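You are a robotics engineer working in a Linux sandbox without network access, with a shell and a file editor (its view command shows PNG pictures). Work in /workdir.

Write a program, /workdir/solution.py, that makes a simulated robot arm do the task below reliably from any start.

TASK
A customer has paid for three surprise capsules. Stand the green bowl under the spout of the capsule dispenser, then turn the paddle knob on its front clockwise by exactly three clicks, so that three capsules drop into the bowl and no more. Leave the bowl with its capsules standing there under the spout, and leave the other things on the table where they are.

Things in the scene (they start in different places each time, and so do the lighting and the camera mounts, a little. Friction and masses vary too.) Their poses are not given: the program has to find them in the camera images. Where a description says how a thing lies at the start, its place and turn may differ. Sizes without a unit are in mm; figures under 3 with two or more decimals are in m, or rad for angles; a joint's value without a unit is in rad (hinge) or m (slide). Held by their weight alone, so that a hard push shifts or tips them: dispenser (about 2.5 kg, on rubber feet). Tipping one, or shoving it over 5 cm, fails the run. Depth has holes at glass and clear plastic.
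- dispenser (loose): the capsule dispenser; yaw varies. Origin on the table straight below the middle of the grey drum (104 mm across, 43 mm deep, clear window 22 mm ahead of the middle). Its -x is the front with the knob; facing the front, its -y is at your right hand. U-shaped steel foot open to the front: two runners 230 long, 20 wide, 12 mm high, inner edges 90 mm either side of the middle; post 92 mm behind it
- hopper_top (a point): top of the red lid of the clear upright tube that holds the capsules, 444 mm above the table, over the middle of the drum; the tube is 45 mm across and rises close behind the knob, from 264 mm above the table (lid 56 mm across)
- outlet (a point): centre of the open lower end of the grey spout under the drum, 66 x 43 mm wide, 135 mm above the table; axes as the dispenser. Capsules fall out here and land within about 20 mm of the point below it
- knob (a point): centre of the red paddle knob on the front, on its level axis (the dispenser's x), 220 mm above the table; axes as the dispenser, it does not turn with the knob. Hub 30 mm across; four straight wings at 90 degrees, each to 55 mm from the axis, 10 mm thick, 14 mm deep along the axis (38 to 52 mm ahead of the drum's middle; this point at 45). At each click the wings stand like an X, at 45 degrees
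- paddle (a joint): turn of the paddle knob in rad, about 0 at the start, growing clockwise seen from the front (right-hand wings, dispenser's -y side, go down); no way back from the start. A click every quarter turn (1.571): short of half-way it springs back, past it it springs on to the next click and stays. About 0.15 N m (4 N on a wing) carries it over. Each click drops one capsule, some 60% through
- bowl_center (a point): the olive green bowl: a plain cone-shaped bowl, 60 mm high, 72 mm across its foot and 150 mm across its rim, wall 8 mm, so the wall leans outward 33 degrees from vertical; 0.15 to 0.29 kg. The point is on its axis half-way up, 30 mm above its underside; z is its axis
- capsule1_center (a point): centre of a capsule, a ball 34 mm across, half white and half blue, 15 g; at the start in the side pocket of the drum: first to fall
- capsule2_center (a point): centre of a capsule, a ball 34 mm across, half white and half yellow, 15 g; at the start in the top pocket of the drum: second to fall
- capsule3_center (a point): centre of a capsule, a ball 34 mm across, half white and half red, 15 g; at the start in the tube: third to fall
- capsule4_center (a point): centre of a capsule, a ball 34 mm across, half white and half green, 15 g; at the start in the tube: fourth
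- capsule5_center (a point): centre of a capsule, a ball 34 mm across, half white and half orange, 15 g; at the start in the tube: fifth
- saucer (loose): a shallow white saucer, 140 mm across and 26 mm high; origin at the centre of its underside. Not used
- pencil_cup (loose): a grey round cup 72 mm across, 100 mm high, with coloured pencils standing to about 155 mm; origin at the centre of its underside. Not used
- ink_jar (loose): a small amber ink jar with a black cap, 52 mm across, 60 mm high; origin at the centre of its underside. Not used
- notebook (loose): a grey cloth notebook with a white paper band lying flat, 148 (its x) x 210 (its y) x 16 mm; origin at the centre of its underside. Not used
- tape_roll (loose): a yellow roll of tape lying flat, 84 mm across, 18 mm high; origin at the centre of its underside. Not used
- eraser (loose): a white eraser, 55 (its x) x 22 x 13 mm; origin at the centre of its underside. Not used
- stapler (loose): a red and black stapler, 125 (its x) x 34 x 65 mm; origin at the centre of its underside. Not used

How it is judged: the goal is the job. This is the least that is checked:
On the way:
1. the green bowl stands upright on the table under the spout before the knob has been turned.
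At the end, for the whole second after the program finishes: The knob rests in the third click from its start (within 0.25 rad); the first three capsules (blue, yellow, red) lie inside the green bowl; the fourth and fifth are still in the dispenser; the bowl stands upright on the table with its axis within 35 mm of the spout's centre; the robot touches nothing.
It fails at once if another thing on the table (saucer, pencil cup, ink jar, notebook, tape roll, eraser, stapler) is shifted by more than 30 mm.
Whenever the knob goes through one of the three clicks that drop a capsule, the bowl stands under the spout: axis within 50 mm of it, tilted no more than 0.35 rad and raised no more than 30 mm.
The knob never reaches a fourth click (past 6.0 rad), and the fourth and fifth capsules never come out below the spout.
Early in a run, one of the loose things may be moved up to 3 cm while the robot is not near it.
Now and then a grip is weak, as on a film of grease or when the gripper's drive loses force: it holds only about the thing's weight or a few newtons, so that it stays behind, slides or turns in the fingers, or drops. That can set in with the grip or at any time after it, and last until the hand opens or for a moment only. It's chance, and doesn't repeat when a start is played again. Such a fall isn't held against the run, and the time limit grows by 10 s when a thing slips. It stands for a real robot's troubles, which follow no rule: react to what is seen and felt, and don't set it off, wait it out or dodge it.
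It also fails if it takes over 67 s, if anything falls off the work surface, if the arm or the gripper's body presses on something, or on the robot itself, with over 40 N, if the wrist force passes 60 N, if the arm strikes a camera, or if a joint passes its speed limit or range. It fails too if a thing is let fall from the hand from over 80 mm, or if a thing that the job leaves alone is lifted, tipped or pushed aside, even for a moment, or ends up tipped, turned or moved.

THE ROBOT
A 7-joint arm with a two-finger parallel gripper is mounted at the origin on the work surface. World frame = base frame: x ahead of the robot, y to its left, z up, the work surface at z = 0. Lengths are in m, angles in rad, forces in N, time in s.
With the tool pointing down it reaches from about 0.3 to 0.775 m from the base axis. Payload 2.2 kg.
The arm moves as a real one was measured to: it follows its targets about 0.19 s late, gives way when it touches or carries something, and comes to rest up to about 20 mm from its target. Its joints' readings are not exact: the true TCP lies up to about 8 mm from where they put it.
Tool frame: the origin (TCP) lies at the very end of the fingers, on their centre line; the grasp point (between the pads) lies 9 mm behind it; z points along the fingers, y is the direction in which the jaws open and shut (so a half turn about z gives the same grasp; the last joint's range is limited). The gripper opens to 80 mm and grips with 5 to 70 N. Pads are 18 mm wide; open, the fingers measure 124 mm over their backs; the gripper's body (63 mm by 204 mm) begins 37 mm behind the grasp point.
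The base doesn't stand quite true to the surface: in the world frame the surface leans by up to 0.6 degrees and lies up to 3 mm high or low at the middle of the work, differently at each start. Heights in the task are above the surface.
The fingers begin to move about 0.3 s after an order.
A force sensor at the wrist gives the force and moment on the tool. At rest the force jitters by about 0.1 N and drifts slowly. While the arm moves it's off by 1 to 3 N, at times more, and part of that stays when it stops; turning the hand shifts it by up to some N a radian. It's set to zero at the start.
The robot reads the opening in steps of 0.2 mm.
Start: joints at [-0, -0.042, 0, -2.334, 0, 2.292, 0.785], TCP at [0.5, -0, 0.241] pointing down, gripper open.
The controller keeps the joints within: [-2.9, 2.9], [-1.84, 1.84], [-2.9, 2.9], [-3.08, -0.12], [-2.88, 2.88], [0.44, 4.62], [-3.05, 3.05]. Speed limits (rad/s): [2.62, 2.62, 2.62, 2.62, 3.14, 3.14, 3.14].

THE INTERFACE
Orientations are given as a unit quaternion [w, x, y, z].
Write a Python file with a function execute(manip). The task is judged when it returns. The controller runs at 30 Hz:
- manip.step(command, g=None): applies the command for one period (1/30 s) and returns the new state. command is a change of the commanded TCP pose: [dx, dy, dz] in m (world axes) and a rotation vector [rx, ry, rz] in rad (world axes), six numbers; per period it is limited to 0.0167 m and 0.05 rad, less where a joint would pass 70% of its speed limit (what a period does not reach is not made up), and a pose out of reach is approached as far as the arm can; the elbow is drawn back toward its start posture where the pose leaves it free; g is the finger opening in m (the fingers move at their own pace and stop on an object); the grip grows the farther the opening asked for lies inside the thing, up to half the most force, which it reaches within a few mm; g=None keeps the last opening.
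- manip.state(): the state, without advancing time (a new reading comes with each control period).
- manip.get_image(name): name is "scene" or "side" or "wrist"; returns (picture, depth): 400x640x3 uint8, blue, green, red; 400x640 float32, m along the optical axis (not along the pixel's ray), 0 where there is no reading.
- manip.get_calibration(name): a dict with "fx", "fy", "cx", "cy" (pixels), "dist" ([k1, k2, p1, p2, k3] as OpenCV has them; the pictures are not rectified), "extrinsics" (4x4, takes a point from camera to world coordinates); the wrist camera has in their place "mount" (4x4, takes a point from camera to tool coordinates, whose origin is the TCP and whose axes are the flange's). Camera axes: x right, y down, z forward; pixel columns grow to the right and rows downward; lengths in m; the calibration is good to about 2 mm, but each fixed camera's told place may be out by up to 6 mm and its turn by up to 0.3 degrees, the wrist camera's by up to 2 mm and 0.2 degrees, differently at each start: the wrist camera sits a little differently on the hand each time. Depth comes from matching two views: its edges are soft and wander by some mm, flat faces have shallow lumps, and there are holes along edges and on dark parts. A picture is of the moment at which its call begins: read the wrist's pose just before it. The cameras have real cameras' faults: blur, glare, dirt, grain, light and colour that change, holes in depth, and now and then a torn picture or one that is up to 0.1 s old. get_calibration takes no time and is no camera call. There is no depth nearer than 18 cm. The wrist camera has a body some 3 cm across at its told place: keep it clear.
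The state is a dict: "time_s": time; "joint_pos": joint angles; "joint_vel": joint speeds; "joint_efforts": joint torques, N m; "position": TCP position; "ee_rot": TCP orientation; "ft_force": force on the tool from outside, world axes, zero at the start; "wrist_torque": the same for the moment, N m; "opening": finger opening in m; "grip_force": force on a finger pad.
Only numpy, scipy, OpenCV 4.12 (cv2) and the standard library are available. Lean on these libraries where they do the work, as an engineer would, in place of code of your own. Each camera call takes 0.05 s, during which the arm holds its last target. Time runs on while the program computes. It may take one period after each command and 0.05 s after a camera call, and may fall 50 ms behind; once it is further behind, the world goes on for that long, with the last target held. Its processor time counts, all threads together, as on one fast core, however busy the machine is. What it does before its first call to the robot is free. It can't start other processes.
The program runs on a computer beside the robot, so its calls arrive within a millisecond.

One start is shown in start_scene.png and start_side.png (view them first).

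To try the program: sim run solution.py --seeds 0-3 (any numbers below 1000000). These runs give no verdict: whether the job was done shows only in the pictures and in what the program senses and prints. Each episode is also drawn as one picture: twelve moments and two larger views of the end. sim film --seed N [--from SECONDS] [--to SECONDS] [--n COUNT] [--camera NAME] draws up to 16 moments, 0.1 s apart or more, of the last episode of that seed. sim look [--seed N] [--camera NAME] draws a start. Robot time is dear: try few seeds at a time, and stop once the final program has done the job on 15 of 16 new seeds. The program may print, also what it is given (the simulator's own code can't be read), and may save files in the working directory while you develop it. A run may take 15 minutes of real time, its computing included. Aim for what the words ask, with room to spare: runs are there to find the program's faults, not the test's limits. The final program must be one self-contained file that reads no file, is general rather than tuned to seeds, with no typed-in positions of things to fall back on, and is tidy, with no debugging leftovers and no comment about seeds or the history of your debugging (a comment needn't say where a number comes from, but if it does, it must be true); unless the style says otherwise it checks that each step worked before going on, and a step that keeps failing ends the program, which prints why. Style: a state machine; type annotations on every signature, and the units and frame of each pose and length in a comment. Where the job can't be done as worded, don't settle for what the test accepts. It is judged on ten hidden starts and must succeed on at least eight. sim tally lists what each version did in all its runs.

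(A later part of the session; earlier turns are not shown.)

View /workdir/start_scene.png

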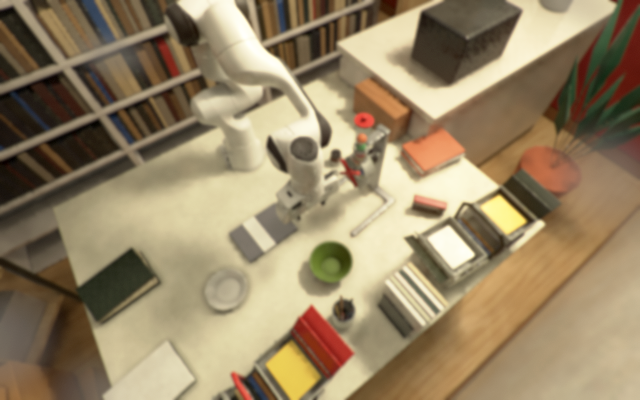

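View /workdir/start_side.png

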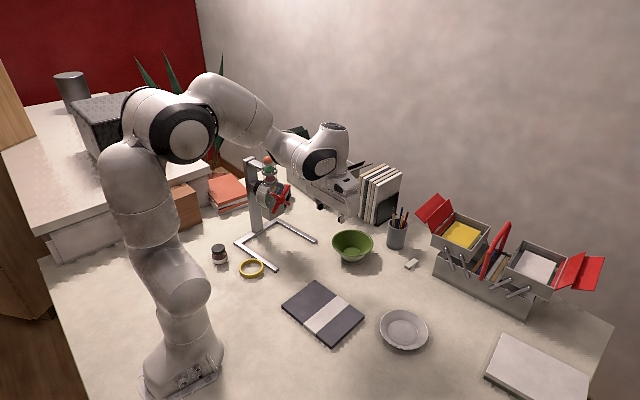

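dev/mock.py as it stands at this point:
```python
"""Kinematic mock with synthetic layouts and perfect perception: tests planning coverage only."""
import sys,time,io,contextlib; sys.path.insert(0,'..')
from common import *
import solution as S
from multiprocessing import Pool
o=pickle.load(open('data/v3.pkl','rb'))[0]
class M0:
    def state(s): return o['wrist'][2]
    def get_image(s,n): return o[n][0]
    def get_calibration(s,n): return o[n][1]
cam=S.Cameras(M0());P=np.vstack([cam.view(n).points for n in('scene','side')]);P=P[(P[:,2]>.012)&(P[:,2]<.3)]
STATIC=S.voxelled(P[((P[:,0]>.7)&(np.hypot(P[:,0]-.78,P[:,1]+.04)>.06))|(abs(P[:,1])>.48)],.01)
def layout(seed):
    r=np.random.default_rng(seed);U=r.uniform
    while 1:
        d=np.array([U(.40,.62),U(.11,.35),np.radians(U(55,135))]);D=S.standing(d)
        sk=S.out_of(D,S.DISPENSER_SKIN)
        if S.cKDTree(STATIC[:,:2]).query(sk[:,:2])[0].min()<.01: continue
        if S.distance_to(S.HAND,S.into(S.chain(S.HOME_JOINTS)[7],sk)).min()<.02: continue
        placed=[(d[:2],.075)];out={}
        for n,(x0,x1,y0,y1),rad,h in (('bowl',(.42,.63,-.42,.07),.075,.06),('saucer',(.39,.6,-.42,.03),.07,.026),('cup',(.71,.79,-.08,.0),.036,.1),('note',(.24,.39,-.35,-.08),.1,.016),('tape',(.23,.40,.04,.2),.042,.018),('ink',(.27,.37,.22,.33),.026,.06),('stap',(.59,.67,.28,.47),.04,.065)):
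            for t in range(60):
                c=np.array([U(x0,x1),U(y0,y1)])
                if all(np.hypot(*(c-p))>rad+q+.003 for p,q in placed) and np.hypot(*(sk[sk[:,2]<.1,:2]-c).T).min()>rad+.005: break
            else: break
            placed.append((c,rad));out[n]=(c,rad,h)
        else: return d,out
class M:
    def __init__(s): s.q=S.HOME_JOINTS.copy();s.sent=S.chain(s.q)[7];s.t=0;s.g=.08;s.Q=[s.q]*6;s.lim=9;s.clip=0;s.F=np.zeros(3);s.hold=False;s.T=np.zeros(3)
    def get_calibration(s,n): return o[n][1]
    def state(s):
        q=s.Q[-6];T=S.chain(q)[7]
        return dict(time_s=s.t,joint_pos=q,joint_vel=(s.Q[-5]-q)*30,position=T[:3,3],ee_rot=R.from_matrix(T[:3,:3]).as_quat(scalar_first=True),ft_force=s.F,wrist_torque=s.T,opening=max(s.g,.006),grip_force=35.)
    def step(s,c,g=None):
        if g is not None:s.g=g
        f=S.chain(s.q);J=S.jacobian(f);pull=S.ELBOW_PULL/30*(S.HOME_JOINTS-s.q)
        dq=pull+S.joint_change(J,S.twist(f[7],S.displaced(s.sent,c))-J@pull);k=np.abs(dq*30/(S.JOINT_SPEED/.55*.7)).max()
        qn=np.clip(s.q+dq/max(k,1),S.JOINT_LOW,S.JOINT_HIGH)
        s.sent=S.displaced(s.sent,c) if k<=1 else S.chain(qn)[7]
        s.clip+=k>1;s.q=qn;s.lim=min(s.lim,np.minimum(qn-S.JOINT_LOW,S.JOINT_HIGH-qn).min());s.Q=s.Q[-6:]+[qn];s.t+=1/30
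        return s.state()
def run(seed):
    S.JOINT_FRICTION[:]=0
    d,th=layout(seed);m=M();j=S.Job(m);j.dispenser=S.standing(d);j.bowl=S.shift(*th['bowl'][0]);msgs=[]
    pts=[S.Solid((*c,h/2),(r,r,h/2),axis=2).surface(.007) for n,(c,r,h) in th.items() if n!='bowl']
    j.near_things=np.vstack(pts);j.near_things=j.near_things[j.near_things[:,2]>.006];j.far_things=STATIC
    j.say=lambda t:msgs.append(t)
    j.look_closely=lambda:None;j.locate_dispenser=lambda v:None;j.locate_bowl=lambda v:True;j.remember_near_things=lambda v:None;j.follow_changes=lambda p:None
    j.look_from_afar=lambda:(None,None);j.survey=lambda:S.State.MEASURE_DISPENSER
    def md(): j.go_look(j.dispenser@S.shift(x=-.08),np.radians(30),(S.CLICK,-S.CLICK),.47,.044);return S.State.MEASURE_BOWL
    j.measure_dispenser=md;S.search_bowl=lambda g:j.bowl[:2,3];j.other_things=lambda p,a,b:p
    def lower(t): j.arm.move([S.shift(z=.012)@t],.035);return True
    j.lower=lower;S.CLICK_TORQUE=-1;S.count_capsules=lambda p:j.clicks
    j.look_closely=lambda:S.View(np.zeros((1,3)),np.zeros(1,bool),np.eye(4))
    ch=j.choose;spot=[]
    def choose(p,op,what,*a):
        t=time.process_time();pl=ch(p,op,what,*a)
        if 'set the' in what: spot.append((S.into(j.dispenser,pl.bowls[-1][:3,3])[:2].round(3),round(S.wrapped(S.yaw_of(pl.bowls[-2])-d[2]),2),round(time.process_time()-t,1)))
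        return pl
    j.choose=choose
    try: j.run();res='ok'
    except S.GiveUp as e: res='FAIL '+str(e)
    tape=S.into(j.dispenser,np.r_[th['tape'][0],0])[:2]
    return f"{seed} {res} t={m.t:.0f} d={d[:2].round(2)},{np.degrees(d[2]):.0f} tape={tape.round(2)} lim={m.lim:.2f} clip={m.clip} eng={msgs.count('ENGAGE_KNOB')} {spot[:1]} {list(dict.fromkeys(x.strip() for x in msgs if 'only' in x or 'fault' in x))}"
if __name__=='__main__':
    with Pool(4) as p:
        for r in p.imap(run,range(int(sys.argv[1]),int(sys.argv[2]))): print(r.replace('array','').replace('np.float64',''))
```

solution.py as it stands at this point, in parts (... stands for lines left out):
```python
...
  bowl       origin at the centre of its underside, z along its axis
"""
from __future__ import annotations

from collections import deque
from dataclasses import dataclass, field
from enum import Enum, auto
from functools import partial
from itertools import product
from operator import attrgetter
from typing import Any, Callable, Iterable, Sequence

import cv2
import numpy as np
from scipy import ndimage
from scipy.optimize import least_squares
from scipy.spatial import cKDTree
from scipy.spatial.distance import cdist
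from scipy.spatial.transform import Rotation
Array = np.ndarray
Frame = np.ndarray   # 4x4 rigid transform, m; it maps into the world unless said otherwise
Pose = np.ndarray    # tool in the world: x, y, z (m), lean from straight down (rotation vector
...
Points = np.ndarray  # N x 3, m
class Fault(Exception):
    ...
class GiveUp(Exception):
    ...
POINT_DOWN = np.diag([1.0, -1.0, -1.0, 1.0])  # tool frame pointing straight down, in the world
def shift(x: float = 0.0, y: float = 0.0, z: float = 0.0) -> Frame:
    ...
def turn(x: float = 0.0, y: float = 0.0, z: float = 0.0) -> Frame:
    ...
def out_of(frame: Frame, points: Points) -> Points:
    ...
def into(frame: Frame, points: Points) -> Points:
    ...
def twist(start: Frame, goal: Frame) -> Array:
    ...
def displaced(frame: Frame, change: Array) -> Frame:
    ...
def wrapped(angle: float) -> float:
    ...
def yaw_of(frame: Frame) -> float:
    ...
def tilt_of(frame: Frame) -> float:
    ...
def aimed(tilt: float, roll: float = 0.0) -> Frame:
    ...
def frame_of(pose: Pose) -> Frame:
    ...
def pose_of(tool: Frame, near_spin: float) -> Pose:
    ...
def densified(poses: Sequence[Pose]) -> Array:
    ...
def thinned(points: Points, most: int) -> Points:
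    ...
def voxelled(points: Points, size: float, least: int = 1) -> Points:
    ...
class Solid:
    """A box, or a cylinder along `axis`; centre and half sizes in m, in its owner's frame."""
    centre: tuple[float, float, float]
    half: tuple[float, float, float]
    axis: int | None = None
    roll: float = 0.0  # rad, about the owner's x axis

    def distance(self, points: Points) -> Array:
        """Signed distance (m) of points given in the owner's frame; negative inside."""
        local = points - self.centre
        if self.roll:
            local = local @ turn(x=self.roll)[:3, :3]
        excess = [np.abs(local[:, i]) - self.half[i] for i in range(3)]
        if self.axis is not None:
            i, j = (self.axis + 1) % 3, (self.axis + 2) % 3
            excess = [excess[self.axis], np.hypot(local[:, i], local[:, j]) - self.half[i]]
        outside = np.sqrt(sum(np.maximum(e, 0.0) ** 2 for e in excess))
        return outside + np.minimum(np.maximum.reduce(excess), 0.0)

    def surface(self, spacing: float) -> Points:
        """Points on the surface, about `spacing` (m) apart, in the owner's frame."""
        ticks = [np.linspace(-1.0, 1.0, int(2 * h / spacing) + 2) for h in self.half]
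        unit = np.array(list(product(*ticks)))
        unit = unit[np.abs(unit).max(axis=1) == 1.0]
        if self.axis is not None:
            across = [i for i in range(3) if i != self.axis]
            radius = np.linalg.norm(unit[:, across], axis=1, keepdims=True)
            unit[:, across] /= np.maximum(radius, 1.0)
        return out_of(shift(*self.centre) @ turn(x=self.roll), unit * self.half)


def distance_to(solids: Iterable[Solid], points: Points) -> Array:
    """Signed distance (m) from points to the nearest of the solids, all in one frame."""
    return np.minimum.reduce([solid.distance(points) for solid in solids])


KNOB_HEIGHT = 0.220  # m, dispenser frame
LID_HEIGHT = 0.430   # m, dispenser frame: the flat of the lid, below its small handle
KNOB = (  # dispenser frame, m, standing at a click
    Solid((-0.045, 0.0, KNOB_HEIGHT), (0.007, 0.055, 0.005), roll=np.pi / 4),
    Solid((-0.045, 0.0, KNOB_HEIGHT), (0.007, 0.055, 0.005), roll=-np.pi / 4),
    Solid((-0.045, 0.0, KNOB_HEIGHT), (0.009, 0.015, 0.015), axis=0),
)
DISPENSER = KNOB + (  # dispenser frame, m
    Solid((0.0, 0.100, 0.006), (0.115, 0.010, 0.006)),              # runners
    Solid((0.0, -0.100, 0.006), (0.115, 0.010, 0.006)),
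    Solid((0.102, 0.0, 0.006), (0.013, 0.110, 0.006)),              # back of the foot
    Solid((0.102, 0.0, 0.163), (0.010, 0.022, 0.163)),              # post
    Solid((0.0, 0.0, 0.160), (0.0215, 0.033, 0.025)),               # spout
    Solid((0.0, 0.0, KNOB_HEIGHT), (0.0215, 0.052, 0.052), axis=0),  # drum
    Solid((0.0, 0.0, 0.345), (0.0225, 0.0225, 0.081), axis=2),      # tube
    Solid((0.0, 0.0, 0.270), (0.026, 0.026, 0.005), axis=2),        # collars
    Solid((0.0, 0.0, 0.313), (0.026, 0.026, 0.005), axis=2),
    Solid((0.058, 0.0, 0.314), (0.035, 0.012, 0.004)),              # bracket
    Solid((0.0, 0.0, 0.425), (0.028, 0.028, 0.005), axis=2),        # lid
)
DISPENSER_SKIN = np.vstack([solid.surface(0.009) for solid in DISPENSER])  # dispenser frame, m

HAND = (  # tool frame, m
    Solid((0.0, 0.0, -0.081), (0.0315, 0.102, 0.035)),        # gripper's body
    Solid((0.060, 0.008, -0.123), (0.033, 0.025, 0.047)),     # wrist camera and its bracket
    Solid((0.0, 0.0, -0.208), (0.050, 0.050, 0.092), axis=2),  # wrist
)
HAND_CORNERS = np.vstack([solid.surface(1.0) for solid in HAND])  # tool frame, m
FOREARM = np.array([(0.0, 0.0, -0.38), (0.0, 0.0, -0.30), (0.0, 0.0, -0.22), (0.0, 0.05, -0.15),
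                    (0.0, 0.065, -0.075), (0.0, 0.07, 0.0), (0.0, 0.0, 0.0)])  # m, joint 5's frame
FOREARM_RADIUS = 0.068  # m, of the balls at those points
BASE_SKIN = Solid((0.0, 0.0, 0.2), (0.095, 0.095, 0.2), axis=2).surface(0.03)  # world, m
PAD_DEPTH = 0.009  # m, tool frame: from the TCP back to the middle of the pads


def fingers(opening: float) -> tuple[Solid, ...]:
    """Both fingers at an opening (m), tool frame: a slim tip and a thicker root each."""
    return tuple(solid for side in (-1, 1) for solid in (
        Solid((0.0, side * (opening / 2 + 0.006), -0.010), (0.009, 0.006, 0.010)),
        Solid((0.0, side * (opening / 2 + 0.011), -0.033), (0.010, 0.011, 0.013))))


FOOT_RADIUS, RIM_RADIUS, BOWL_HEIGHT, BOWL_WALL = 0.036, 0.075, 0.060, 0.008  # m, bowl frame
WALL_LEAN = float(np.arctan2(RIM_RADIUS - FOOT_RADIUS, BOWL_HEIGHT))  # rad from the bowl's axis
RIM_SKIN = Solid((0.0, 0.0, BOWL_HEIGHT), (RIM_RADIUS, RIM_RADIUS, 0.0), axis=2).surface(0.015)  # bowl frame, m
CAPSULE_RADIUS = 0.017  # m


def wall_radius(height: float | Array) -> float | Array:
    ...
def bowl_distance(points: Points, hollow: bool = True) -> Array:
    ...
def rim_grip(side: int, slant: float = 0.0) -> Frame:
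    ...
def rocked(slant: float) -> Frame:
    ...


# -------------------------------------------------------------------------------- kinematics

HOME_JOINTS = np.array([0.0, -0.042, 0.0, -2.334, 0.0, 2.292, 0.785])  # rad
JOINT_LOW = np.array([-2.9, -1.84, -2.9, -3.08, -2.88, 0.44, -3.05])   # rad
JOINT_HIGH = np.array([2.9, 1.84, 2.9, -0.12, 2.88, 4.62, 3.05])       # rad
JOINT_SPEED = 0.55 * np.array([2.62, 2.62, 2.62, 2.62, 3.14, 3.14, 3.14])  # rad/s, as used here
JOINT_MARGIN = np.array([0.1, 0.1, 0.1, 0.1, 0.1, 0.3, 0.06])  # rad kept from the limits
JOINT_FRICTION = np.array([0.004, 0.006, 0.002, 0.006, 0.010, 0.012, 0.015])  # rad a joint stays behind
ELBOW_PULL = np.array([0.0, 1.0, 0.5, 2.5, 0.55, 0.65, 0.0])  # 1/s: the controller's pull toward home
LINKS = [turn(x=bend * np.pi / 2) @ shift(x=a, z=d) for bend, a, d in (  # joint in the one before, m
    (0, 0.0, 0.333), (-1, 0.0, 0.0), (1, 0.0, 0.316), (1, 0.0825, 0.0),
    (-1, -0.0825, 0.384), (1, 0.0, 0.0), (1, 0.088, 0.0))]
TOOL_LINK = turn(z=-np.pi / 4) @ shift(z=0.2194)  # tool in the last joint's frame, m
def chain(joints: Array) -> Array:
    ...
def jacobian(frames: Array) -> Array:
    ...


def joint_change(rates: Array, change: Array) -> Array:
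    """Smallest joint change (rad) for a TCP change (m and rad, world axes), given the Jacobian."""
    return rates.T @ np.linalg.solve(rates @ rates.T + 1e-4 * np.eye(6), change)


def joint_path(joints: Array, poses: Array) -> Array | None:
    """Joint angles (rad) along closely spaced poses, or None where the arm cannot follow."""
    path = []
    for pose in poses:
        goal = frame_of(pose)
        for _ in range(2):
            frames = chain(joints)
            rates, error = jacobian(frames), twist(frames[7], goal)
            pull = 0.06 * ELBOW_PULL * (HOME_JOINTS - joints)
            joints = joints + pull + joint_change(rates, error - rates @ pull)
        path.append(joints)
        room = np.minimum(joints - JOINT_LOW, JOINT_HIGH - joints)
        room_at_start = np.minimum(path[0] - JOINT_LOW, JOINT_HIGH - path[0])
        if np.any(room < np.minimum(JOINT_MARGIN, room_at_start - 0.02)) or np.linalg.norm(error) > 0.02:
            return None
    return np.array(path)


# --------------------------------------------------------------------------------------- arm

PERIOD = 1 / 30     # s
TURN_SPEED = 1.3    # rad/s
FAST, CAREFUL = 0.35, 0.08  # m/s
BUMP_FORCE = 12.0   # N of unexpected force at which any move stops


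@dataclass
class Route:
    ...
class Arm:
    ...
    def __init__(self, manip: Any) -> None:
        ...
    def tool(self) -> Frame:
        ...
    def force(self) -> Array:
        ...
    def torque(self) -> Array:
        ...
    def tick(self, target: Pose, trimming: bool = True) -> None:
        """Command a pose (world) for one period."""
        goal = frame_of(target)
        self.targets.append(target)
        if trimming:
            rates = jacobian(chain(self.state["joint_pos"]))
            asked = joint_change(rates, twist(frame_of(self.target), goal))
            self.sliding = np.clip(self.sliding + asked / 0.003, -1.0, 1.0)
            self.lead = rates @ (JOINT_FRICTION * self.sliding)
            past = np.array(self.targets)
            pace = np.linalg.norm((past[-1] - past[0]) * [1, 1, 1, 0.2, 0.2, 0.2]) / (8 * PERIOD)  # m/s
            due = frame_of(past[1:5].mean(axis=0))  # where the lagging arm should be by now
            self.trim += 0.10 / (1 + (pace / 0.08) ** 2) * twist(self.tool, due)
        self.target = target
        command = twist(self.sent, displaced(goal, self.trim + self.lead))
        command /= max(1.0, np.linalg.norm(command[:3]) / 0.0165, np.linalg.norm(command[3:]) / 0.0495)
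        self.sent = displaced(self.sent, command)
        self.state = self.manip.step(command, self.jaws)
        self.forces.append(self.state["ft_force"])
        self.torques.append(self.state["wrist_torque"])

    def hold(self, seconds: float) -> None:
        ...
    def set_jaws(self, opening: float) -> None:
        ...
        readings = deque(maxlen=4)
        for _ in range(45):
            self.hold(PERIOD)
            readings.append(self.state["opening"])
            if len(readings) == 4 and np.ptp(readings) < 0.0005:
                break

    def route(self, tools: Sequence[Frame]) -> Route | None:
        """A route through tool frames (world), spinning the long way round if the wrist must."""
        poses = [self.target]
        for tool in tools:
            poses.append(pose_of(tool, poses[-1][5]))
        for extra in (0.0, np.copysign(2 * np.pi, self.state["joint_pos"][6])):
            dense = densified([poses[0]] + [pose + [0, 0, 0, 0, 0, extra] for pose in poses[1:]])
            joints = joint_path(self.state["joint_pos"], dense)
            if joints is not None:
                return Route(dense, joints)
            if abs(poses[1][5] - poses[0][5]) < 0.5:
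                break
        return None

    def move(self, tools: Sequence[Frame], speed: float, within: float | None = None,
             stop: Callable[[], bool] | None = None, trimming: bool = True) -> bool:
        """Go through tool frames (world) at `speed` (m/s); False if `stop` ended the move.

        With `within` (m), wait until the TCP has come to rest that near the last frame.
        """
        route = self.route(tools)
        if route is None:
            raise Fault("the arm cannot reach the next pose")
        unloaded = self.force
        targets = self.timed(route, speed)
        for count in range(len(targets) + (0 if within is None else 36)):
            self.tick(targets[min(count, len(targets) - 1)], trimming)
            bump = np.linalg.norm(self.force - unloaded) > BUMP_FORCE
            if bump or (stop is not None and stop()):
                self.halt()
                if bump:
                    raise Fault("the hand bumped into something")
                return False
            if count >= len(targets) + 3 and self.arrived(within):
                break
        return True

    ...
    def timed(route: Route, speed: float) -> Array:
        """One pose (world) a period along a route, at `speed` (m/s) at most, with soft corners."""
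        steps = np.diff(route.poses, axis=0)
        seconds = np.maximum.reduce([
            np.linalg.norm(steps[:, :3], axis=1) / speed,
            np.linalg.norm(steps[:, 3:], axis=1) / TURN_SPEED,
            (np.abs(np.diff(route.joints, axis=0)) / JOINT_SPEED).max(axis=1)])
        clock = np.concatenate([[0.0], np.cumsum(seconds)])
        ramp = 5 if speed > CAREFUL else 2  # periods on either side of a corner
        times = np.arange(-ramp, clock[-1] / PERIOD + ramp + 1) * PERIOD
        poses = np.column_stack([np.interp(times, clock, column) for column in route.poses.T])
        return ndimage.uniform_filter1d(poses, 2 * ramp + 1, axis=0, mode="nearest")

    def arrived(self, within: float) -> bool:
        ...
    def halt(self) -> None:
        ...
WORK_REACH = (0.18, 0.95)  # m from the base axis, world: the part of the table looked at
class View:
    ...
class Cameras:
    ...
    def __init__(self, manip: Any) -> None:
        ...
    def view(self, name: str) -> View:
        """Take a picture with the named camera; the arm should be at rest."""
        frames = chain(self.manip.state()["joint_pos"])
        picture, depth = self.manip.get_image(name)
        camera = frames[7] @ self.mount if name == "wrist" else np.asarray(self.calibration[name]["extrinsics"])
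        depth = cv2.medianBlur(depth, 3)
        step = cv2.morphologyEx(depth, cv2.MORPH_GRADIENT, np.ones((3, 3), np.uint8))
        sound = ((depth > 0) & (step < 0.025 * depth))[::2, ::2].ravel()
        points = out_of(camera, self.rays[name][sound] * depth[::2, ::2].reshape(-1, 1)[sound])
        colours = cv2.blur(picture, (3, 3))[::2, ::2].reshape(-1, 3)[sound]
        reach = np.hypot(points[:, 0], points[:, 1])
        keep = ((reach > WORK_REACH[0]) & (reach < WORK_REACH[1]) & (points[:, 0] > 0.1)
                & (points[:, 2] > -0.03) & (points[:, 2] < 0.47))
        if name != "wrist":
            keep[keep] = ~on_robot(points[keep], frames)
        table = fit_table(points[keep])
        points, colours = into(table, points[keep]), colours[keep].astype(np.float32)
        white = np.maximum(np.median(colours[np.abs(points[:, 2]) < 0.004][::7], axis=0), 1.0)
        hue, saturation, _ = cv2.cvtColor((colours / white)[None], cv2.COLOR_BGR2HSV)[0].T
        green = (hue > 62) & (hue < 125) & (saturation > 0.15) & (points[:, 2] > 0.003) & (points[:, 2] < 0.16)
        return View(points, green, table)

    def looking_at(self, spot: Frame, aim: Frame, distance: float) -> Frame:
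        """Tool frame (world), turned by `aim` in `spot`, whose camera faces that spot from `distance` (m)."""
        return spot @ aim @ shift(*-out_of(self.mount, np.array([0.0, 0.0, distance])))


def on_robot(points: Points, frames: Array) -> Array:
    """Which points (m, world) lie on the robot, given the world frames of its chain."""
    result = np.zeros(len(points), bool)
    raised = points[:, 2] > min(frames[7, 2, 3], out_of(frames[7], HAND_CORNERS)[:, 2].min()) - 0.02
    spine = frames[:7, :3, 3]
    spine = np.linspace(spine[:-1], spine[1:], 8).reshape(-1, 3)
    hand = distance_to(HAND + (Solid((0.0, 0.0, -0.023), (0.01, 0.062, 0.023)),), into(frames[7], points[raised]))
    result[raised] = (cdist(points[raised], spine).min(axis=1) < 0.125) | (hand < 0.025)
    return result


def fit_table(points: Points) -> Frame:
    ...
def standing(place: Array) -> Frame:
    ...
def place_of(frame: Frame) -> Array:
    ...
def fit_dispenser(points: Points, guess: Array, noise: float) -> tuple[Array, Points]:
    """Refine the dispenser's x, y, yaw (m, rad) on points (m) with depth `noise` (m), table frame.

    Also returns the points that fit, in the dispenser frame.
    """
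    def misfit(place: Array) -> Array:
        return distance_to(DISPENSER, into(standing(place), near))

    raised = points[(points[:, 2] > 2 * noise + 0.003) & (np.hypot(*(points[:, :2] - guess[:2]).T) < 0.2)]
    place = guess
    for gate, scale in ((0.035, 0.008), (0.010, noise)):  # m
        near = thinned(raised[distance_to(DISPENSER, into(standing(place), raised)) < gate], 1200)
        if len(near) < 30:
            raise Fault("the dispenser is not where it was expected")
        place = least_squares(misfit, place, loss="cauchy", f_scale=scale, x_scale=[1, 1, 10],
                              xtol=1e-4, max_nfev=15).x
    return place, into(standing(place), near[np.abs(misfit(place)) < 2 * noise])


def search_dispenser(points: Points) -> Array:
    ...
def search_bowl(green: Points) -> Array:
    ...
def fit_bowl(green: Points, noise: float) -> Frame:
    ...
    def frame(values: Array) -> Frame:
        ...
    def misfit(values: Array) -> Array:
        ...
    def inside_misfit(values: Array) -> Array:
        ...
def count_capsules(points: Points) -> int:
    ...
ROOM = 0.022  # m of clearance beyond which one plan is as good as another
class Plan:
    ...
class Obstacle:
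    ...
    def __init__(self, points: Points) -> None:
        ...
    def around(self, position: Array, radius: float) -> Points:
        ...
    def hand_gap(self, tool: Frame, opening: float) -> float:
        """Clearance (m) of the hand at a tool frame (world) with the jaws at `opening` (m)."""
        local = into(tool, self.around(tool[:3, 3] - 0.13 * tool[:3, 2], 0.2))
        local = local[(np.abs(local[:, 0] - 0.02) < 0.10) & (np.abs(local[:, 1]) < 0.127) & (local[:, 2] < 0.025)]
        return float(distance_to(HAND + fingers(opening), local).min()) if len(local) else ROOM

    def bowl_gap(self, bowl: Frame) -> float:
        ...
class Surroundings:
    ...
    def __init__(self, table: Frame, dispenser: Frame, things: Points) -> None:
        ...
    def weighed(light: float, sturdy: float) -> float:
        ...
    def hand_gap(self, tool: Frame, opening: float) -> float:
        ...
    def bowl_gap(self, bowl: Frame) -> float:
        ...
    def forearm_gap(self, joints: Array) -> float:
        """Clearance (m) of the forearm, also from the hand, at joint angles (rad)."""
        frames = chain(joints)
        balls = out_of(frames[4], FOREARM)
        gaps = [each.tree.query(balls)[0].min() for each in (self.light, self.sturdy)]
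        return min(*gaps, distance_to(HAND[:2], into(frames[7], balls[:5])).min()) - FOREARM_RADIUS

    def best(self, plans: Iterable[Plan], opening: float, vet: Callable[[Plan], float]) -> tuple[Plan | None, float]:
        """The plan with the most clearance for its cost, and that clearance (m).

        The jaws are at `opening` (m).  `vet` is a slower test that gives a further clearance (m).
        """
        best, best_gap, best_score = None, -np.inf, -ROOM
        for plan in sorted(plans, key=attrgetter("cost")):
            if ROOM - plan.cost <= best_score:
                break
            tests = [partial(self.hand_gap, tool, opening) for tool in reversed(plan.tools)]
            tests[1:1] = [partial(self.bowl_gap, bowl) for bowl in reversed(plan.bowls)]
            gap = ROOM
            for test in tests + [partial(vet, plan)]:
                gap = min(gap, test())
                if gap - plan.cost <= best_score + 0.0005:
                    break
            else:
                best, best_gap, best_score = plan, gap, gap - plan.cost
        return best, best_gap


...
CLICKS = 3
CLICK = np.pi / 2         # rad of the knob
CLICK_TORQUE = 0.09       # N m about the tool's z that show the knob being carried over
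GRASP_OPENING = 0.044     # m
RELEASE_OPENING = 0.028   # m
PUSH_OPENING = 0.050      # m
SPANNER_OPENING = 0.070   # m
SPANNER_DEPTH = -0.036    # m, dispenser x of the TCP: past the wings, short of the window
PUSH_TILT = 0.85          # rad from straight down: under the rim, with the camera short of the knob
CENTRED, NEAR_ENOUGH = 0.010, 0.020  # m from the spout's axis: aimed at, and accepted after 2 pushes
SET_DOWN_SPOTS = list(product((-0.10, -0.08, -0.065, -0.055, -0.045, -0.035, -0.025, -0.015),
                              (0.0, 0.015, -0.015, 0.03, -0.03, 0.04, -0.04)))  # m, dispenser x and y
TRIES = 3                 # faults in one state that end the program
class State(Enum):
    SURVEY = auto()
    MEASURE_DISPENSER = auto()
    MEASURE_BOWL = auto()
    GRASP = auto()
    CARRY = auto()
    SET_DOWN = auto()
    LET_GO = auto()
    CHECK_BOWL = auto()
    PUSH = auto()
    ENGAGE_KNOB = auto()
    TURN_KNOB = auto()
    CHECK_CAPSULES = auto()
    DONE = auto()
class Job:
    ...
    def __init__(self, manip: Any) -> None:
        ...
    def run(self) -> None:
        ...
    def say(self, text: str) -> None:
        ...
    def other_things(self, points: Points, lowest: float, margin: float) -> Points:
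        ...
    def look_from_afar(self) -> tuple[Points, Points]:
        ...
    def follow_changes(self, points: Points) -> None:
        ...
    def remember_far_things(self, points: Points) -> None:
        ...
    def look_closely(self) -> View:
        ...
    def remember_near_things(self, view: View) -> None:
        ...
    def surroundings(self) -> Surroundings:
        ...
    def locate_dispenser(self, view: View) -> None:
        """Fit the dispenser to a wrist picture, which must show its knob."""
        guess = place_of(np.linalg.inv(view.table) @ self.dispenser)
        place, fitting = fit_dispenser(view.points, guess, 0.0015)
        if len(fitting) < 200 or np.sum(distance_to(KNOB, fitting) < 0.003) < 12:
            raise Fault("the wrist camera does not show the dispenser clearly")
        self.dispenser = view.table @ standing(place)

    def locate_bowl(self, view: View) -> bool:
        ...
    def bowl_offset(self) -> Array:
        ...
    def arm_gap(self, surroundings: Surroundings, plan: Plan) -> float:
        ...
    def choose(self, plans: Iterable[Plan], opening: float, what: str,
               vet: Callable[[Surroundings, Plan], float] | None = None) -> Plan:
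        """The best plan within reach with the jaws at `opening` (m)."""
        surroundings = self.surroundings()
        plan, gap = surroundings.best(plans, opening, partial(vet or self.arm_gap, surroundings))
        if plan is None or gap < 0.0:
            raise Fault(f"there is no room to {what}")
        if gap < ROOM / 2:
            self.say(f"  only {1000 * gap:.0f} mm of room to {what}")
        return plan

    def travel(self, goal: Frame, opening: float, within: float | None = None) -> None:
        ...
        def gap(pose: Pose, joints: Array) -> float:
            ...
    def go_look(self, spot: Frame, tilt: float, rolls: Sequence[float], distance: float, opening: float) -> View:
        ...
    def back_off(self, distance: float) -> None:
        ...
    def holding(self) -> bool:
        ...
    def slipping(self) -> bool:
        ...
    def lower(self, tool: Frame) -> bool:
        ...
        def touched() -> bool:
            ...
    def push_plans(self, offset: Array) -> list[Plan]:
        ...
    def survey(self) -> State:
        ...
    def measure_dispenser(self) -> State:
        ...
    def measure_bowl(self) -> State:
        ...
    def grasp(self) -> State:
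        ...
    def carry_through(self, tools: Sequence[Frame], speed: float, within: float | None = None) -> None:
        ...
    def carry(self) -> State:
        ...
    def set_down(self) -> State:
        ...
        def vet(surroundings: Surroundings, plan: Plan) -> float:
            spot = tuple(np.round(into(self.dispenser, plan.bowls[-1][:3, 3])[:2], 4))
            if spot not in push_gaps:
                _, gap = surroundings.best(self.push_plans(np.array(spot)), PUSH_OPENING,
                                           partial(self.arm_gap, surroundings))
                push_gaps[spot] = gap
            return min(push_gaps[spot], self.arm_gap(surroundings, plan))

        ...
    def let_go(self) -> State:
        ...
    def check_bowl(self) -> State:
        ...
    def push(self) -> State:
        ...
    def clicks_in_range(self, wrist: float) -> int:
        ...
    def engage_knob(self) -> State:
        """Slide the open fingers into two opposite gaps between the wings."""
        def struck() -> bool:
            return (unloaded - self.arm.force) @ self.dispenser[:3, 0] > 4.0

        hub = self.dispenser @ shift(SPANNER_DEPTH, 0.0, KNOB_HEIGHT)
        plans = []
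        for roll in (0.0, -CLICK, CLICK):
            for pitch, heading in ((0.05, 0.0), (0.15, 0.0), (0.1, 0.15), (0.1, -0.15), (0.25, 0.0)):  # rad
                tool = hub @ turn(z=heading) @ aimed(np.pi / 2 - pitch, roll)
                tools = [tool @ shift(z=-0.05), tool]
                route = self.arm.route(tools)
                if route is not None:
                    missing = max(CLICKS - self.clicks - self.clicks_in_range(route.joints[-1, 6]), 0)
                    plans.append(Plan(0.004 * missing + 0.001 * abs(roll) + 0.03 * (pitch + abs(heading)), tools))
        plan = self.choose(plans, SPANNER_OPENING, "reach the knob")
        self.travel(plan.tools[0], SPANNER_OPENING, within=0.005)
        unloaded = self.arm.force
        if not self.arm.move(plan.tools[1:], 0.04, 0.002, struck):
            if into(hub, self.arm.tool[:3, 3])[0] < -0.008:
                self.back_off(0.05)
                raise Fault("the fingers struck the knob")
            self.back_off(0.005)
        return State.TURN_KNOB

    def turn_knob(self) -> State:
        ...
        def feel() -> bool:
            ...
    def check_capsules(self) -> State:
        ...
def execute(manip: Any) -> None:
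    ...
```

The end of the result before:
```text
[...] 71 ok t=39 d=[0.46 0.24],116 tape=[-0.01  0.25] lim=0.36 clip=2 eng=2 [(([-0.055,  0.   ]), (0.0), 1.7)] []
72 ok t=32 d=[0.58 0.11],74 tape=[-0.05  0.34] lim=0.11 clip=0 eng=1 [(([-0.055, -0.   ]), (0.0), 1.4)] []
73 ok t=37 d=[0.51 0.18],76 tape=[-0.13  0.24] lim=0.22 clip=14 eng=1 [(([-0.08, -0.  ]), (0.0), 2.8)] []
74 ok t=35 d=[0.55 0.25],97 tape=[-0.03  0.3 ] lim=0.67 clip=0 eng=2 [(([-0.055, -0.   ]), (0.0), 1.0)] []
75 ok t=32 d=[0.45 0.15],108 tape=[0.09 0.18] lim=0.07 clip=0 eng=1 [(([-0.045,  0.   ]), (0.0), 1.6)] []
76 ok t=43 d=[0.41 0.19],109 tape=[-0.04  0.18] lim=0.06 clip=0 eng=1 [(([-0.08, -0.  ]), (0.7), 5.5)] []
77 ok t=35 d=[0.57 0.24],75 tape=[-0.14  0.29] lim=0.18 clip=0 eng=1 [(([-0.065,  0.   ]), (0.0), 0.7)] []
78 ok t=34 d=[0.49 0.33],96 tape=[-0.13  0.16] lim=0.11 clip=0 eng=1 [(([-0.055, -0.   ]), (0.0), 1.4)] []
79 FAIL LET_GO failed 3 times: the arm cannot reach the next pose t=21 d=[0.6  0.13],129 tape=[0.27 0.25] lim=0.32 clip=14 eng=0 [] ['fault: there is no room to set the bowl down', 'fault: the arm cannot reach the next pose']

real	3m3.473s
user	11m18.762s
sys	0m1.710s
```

```bash
cd /workdir; cat > dev/ed.py <<'E'
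s=open('/workdir/solution.py').read()
def rep(a,b):
    global s
    assert s.count(a)>=1,a
    s=s.replace(a,b)
def between(a,b,new):
    global s
    i=s.index(a);j=s.index(b,i);s=s[:i]+new+s[j:]
def save(): open('/workdir/solution.py','w').write(s)
E
cd dev; python3 - <<'E'
from ed import *
between('''    def distance(self, points: Points) -> Array:''','''    def surface(''','')
between('''def distance_to(''','''KNOB_HEIGHT''','''class Shape:
    """Several solids in one frame."""

    def __init__(self, *solids: Solid) -> None:
        self.solids = solids
        axes = np.array([turn(x=solid.roll)[:3, :3] for solid in solids])
        self.axes = axes.transpose(2, 0, 1).reshape(-1, 3)  # x axes of all the solids, then y, then z
        self.centres = np.einsum("si,sij->js", [solid.centre for solid in solids], axes)[..., None]  # m
        self.halves = np.array([solid.half for solid in solids]).T[..., None]  # m
        self.cylinders = [(n, (solid.axis + 1) % 3, (solid.axis + 2) % 3)
                          for n, solid in enumerate(solids) if solid.axis is not None]

    def distance(self, points: Points) -> Array:
        """Signed distance (m) of points (m) given in the shape's frame; negative inside."""
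        local = np.abs((self.axes @ points.T).reshape(3, len(self.solids), len(points)) - self.centres)
        for n, i, j in self.cylinders:
            local[i, n], local[j, n] = np.sqrt(local[i, n] ** 2 + local[j, n] ** 2), -1.0
        excess = local - self.halves
        outside = np.sqrt((np.maximum(excess, 0.0) ** 2).sum(axis=0))
        return (outside + np.minimum(excess.max(axis=0), 0.0)).min(axis=0)

    def surface(self, spacing: float) -> Points:
        """Points (m) on the solids, about `spacing` (m) apart, in the shape's frame."""
        return np.vstack([solid.surface(spacing) for solid in self.solids])


''')
rep("KNOB = (  # disp","KNOB = Shape(  # disp")
rep("DISPENSER = KNOB + (  # dispenser frame, m\n","DISPENSER = Shape(  # dispenser frame, m\n    *KNOB.solids,\n")
rep("np.vstack([solid.surface(0.009) for solid in DISPENSER])","DISPENSER.surface(0.009)")
rep("HAND = (  # tool frame, m","HAND = Shape(  # tool frame, m")
rep("np.vstack([solid.surface(1.0) for solid in HAND])","HAND.surface(1.0)")
between("def fingers(","FOOT_RADIUS, RIM",'''@cache
def whole_hand(opening: float) -> Shape:
    """The hand and its fingers at an opening (m), tool frame: a slim tip and a thicker root each."""
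    return Shape(*HAND.solids, *(solid for side in (-1, 1) for solid in (
        Solid((0.0, side * (opening / 2 + 0.006), -0.010), (0.009, 0.006, 0.010)),
        Solid((0.0, side * (opening / 2 + 0.011), -0.033), (0.010, 0.011, 0.013)))))


''')
rep("from functools import partial","from functools import cache, partial")
rep("distance_to(HAND + (Solid((0.0, 0.0, -0.023), (0.01, 0.062, 0.023)),), into(frames[7], points[raised]))","whole_hand(opening).distance(into(frames[7], points[raised]))")
rep('''def on_robot(points: Points, frames: Array) -> Array:
    """Which points (m, world) lie on the robot, given the world frames of its chain."""''','''def on_robot(points: Points, frames: Array, opening: float) -> Array:
    """Which points (m, world) lie on the robot, given its chain's world frames and its opening (m)."""''')
rep('''        frames = chain(self.manip.state()["joint_pos"])
        picture''','''        state = self.manip.state()
        frames = chain(state["joint_pos"])
        picture''')
rep("~on_robot(points[keep], frames)",'~on_robot(points[keep], frames, round(state["opening"], 2))')
rep("distance_to(HAND + fingers(opening), local)","whole_hand(opening).distance(local)")
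rep("distance_to(HAND[:2], into(frames[7], balls[:5]))","HAND.distance(into(frames[7], balls[:4]))")
rep("distance_to(DISPENSER, ","DISPENSER.distance(");rep("distance_to(KNOB, ","KNOB.distance(")
rep('''    def best(self, plans: Iterable[Plan], opening: float, vet: Callable[[Plan], float]) -> tuple[Plan | None, float]:
        """The plan with the most clearance for its cost, and that clearance (m).
''','''    def best(self, plans: Iterable[Plan], opening: float, vet: Callable[[Plan], float],
             enough: float = ROOM) -> tuple[Plan | None, float]:
        """The plan with the most clearance for its cost, and that clearance (m), up to `enough` (m).
''')
rep('''            if ROOM - plan.cost <= best_score:''','''            if enough - plan.cost <= best_score + 0.001:''')
rep('''            gap = ROOM
            for test''','''            gap = enough
            for test''')
rep("if gap - plan.cost <= best_score + 0.0005:","if gap < 0.0 or gap - plan.cost <= best_score + 0.001:")
rep("None, -np.inf, -ROOM","None, -np.inf, -np.inf")
rep("if plan is None or gap < 0.0:","if plan is None:")
rep('''                                           partial(self.arm_gap, surroundings))
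                push_gaps[spot] = gap''','''                                           partial(self.arm_gap, surroundings), ROOM / 2)
                push_gaps[spot] = 2 * gap''')
rep('''        command /= max(1.0, np.linalg.norm(command[:3]) / 0.0165, np.linalg.norm(command[3:]) / 0.0495)
''','''        command /= max(1.0, np.linalg.norm(command[:3]) / 0.0165, np.linalg.norm(command[3:]) / 0.0495,
                       np.max(np.abs(joint_change(rates, command)) / (0.65 * JOINT_SPEED * PERIOD)))
''')
rep('''        if trimming:
            rates = jacobian(chain(self.state["joint_pos"]))
''','''        rates = jacobian(chain(self.state["joint_pos"] + LAG * self.state["joint_vel"]))
        if trimming:
''')
rep("JOINT_SPEED = 0.55 * np.array([2.62, 2.62, 2.62, 2.62, 3.14, 3.14, 3.14])  # rad/s, as used here","JOINT_SPEED = np.array([2.62, 2.62, 2.62, 2.62, 3.14, 3.14, 3.14])     # rad/s")
rep("/ JOINT_SPEED).max(axis=1)","/ (0.5 * JOINT_SPEED)).max(axis=1)")
rep("TURN_SPEED = 1.3 ","LAG = 0.19          # s by which the arm follows its commands\nTURN_SPEED = 1.3 ")
rep('''def joint_path(joints: Array, poses: Array) -> Array | None:
    """Joint angles (rad) along closely spaced poses, or None where the arm cannot follow."""
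    path = []
''','''def joint_path(joints: Array, poses: Array, margin: Array) -> Array | None:
    """Joint angles (rad) along closely spaced poses (world); None if they get within `margin` (rad) of a limit."""
    path = []
    margin = np.minimum(margin, np.minimum(joints - JOINT_LOW, JOINT_HIGH - joints) - 0.02)
''')
between('''        room = np.minimum(joints''','''            return None
    return np.array(path)''','''        if np.any(np.minimum(joints - JOINT_LOW, JOINT_HIGH - joints) < margin) or np.linalg.norm(error) > 0.03:
''')
rep("def route(self, tools: Sequence[Frame]) -> Route | None:","def route(self, tools: Sequence[Frame], margin: Array = JOINT_MARGIN) -> Route | None:")
rep('joint_path(self.state["joint_pos"], dense)','joint_path(self.state["joint_pos"], dense, margin)')
rep('''        route = self.route(tools)
        if route is None:
            raise Fault("the arm cannot reach the next pose")
        unloaded''','''        route = self.route(tools) or self.route(tools, np.zeros(7))
        if route is None:
            raise Fault("the arm cannot reach the next pose")
        unloaded''')
rep("for roll in (0.0, -CLICK, CLICK):","for roll in (0.0, -CLICK, CLICK, 2 * CLICK):")
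rep('''                    plans.append(Plan(0.004 * missing + 0.001 * abs(roll) + 0.03 * (pitch + abs(heading)), tools))''','''                    spin = abs(route.joints[-1, 6] - route.joints[0, 6])  # rad
                    plans.append(Plan(0.004 * missing + 0.001 * spin + 0.03 * (pitch + abs(heading)), tools))''')
save()
E
sed -i 's|(S.JOINT_SPEED/.55\*.7)|(S.JOINT_SPEED*.7)|; s/S.distance_to(S.HAND,S.into(S.chain(S.HOME_JOINTS)\[7\],sk))/S.HAND.distance(S.into(S.chain(S.HOME_JOINTS)[7],sk))/' mock.py
cat > prof.py <<'E'
import mock,cProfile,pstats,sys
cProfile.run('print(mock.run(int(sys.argv[1])))','/tmp/p');pstats.Stats('/tmp/p').sort_stats('cumtime').print_stats('solution',22)
E
export OMP_NUM_THREADS=1 OPENBLAS_NUM_THREADS=1; python3 prof.py 3 | cut -c1-170; time python3 mock.py 0 48
```

```text
3 ok t=44 d=[0.42 0.17],119 tape=[-0.04  0.18] lim=0.06 clip=0 eng=1 [(array([-0.1 ,  0.03]), np.float64(0.7), 8.9)] []
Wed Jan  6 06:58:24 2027    /tmp/p

         5094222 function calls (5092354 primitive calls) in 17.617 seconds

   Ordered by: cumulative time
   List reduced from 326 to 80 due to restriction <'solution'>
   List reduced from 80 to 22 due to restriction <22>

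   ncalls  tottime  percall  cumtime  percall filename:lineno(function)
        1    0.004    0.004   17.528   17.528 /workdir/dev/../solution.py:803(run)
        1    0.051    0.051   10.303   10.303 /workdir/dev/../solution.py:1090(set_down)
      390    0.020    0.000   10.055    0.026 /workdir/dev/../solution.py:409(route)
       10    0.000    0.000    9.973    0.997 /workdir/dev/../solution.py:915(choose)
    40/10    0.033    0.001    9.892    0.989 /workdir/dev/../solution.py:730(best)
      448    0.376    0.001    9.641    0.022 /workdir/dev/../solution.py:305(joint_path)
      331    0.002    0.000    8.360    0.025 /workdir/dev/../solution.py:910(arm_gap)
      267    0.007    0.000    7.795    0.029 /workdir/dev/../solution.py:1092(vet)
       23    0.018    0.001    5.290    0.230 /workdir/dev/../solution.py:423(move)
     1317    0.120    0.000    4.707    0.004 /workdir/dev/../solution.py:371(tick)
    15465    1.263    0.000    4.381    0.000 /workdir/dev/../solution.py:286(chain)
    17167    1.479    0.000    4.281    0.000 /workdir/dev/../solution.py:76(twist)
   140063    0.762    0.000    3.884    0.000 /workdir/dev/../solution.py:59(turn)
        8    0.000    0.000    2.937    0.367 /workdir/dev/../solution.py:926(travel)
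        5    0.002    0.000    2.856    0.571 /workdir/dev/../solution.py:953(go_look)
    13906    0.230    0.000    2.100    0.000 /workdir/dev/../solution.py:294(jacobian)
        4    0.000    0.000    1.336    0.334 /workdir/dev/../solution.py:1063(carry_through)
        2    0.000    0.000    1.312    0.656 /workdir/dev/../solution.py:1136(check_bowl)
        1    0.001    0.001    1.235    1.235 /workdir/dev/../solution.py:1169(engage_knob)
    14968    0.311    0.000    1.145    0.000 /workdir/dev/../solution.py:300(joint_change)
     9434    0.294    0.000    1.022    0.000 /workdir/dev/../solution.py:109(frame_of)
     2283    0.018    0.000    0.972    0.000 /workdir/dev/../solution.py:714(hand_gap)


0 ok t=32 d=[0.54 0.17],58 tape=[-0.18  0.25] lim=0.31 clip=0 eng=1 [(([-0.055, -0.   ]), (0.0), 0.3)] []
1 ok t=37 d=[0.51 0.34],67 tape=[-0.3   0.08] lim=0.35 clip=0 eng=1 [(([-0.055, -0.   ]), (0.0), 0.4)] []
2 ok t=37 d=[0.46 0.18],120 tape=[0.02 0.21] lim=0.75 clip=0 eng=2 [(([-0.055,  0.   ]), (0.0), 0.3)] []
3 ok t=44 d=[0.42 0.17],119 tape=[-0.04  0.18] lim=0.06 clip=0 eng=1 [(([-0.1 ,  0.03]), (0.7), 7.4)] []
4 ok t=38 d=[0.42 0.26],85 tape=[-0.16  0.01] lim=0.28 clip=8 eng=1 [(([-0.055, -0.03 ]), (0.35), 1.1)] ['only 10 mm of room to push the bowl']
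5 ok t=35 d=[0.59 0.19],84 tape=[-0.05  0.28] lim=0.54 clip=0 eng=2 [(([-0.055, -0.   ]), (0.0), 0.2)] []
6 ok t=34 d=[0.52 0.19],85 tape=[-0.07  0.21] lim=0.15 clip=0 eng=1 [(([-0.055,  0.   ]), (0.0), 0.2)] []
7 ok t=41 d=[0.54 0.33],117 tape=[-0.08  0.3 ] lim=0.51 clip=0 eng=2 [(([-0.065, -0.   ]), (-0.35), 0.3)] []
8 ok t=34 d=[0.47 0.35],80 tape=[-0.21  0.18] lim=0.27 clip=0 eng=1 [(([-0.055,  0.   ]), (0.0), 0.3)] []
9 ok t=40 d=[0.59 0.18],103 tape=[0.07 0.21] lim=0.16 clip=0 eng=2 [(([-0.065, -0.   ]), (-0.35), 0.8)] []
10 ok t=35 d=[0.43 0.23],66 tape=[-0.18  0.05] lim=0.13 clip=0 eng=1 [(([-0.08 , -0.015]), (0.0), 0.7)] []
11 ok t=35 d=[0.43 0.23],103 tape=[-0.13  0.19] lim=0.16 clip=0 eng=1 [(([-0.055, -0.   ]), (0.0), 0.3)] []
12 ok t=39 d=[0.46 0.34],70 tape=[-0.26  0.06] lim=0.24 clip=0 eng=1 [(([-0.045, -0.03 ]), (0.0), 0.7)] ['only 11 mm of room to set the bowl down']
13 ok t=34 d=[0.42 0.22],120 tape=[-0.04  0.22] lim=0.07 clip=0 eng=1 [(([-0.065,  0.015]), (-0.7), 0.5)] []
14 FAIL MEASURE_BOWL failed 3 times: there is no room to look t=3 d=[0.58 0.2 ],111 tape=[0.09 0.23] lim=0.33 clip=27 eng=0 [] ['fault: there is no room to look']
15 ok t=33 d=[0.55 0.31],83 tape=[-0.22  0.14] lim=0.15 clip=0 eng=1 [(([-0.055,  0.   ]), (0.0), 0.3)] []
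16 ok t=35 d=[0.52 0.21],63 tape=[-0.22  0.19] lim=0.31 clip=0 eng=1 [(([-0.055, -0.   ]), (0.0), 0.2)] []
17 ok t=40 d=[0.59 0.15],100 tape=[-0.06  0.27] lim=0.75 clip=0 eng=2 [(([-0.08 ,  0.015]), (-0.35), 0.7)] []
18 ok t=31 d=[0.49 0.28],77 tape=[-0.18  0.22] lim=0.26 clip=0 eng=1 [(([-0.055,  0.   ]), (0.0), 0.2)] []
19 ok t=38 d=[0.49 0.33],77 tape=[-0.21  0.14] lim=0.28 clip=0 eng=1 [(([-0.055,  0.   ]), (0.0), 0.2)] []
20 ok t=35 d=[0.46 0.22],65 tape=[-0.2   0.11] lim=0.20 clip=0 eng=1 [(([-0.055,  0.   ]), (0.0), 0.2)] []
21 ok t=41 d=[0.57 0.26],112 tape=[0.03 0.23] lim=0.33 clip=7 eng=2 [(([-0.08 ,  0.015]), (-0.7), 0.9)] ['only 10 mm of room to push the bowl']
22 ok t=35 d=[0.48 0.16],62 tape=[-0.15  0.19] lim=0.27 clip=0 eng=1 [(([-0.055, -0.   ]), (0.0), 0.2)] []
23 ok t=35 d=[0.55 0.26],65 tape=[-0.3   0.15] lim=0.30 clip=0 eng=1 [(([-0.055,  0.   ]), (0.0), 0.3)] []
24 ok t=32 d=[0.47 0.21],101 tape=[-0.07  0.2 ] lim=0.10 clip=0 eng=1 [(([-0.065,  0.   ]), (0.35), 0.8)] ['only 9 mm of room to push the bowl']
25 ok t=37 d=[0.45 0.29],128 tape=[-0.06  0.18] lim=0.75 clip=0 eng=2 [(([-0.055, -0.   ]), (0.0), 0.3)] []
26 ok t=33 d=[0.51 0.17],60 tape=[-0.14  0.19] lim=0.31 clip=0 eng=1 [(([-0.055, -0.   ]), (0.0), 0.2)] []
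27 ok t=31 d=[0.55 0.19],65 tape=[-0.13  0.26] lim=0.26 clip=0 eng=1 [(([-0.055,  0.   ]), (0.0), 0.3)] []
28 ok t=33 d=[0.41 0.12],81 tape=[0.01 0.17] lim=0.29 clip=0 eng=1 [(([-0.055, -0.   ]), (0.0), 0.2)] []
29 ok t=36 d=[0.48 0.19],76 tape=[-0.11  0.18] lim=0.26 clip=0 eng=1 [(([-0.055,  0.   ]), (0.0), 0.3)] []
30 ok t=35 d=[0.45 0.21],62 tape=[-0.13  0.04] lim=0.14 clip=0 eng=1 [(([-0.045, -0.03 ]), (0.0), 1.1)] []
31 ok t=42 d=[0.6  0.13],109 tape=[0.09 0.32] lim=0.05 clip=0 eng=1 [(([-0.065,  0.03 ]), (-0.35), 0.8)] ['only 8 mm of room to reach the knob']
32 ok t=33 d=[0.44 0.25],85 tape=[-0.21  0.03] lim=0.26 clip=0 eng=1 [(([-0.08, -0.  ]), (0.0), 0.3)] []
33 ok t=40 d=[0.5  0.25],128 tape=[-0.03  0.29] lim=0.33 clip=10 eng=2 [(([-0.055,  0.   ]), (0.0), 0.2)] []
34 ok t=38 d=[0.4  0.32],74 tape=[-0.17  0.01] lim=0.15 clip=0 eng=1 [(([-0.035, -0.04 ]), (0.7), 0.9)] ['only 6 mm of room to set the bowl down', 'only 6 mm of room to push the bowl']
35 ok t=44 d=[0.47 0.22],130 tape=[0.03 0.17] lim=0.05 clip=0 eng=2 [(([-0.1, -0. ]), (-0.35), 1.0)] []
36 ok t=37 d=[0.44 0.21],127 tape=[-0.01  0.21] lim=0.75 clip=0 eng=2 [(([-0.055, -0.   ]), (0.0), 0.2)] []
37 ok t=37 d=[0.55 0.27],61 tape=[-0.27  0.09] lim=0.34 clip=0 eng=1 [(([-0.1,  0. ]), (0.0), 0.3)] ['only 11 mm of room to push the bowl']
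38 ok t=38 d=[0.51 0.17],113 tape=[0.01 0.2 ] lim=0.75 clip=0 eng=2 [(([-0.065,  0.   ]), (-0.35), 0.5)] []
39 ok t=36 d=[0.51 0.24],66 tape=[-0.25  0.15] lim=0.31 clip=0 eng=1 [(([-0.055, -0.   ]), (0.0), 0.2)] []
40 FAIL MEASURE_BOWL failed 3 times: there is no room to look t=22 d=[0.56 0.28],130 tape=[0.1  0.32] lim=0.32 clip=32 eng=0 [(([-0.055,  0.015]), (-0.35), 1.8)] ['only 8 mm of room to carry the bowl', 'fault: there is no room to push the bowl', 'fault: there is no room to look']
41 ok t=33 d=[0.58 0.31],83 tape=[-0.27  0.19] lim=0.11 clip=0 eng=1 [(([-0.055,  0.   ]), (0.0), 0.2)] []
42 ok t=37 d=[0.57 0.3 ],65 tape=[-0.35  0.2 ] lim=0.31 clip=0 eng=1 [(([-0.055,  0.   ]), (0.0), 0.1)] []
43 ok t=35 d=[0.58 0.25],73 tape=[-0.14  0.27] lim=0.19 clip=0 eng=1 [(([-0.1, -0. ]), (0.0), 0.4)] []
44 ok t=37 d=[0.43 0.17],87 tape=[-0.11  0.16] lim=0.24 clip=23 eng=1 [(([-0.065, -0.   ]), (-0.35), 0.3)] []
45 ok t=38 d=[0.53 0.24],116 tape=[-0.04  0.34] lim=0.75 clip=0 eng=2 [(([-0.055, -0.   ]), (0.0), 0.3)] []
46 ok t=36 d=[0.54 0.33],62 tape=[-0.38  0.13] lim=0.36 clip=0 eng=1 [(([-0.055, -0.   ]), (0.0), 0.2)] []
47 ok t=35 d=[0.56 0.29],92 tape=[-0.19  0.27] lim=0.60 clip=0 eng=2 [(([-0.055,  0.   ]), (0.0), 0.2)] []

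real	1m18.734s
user	4m56.484s
sys	0m0.938s
```

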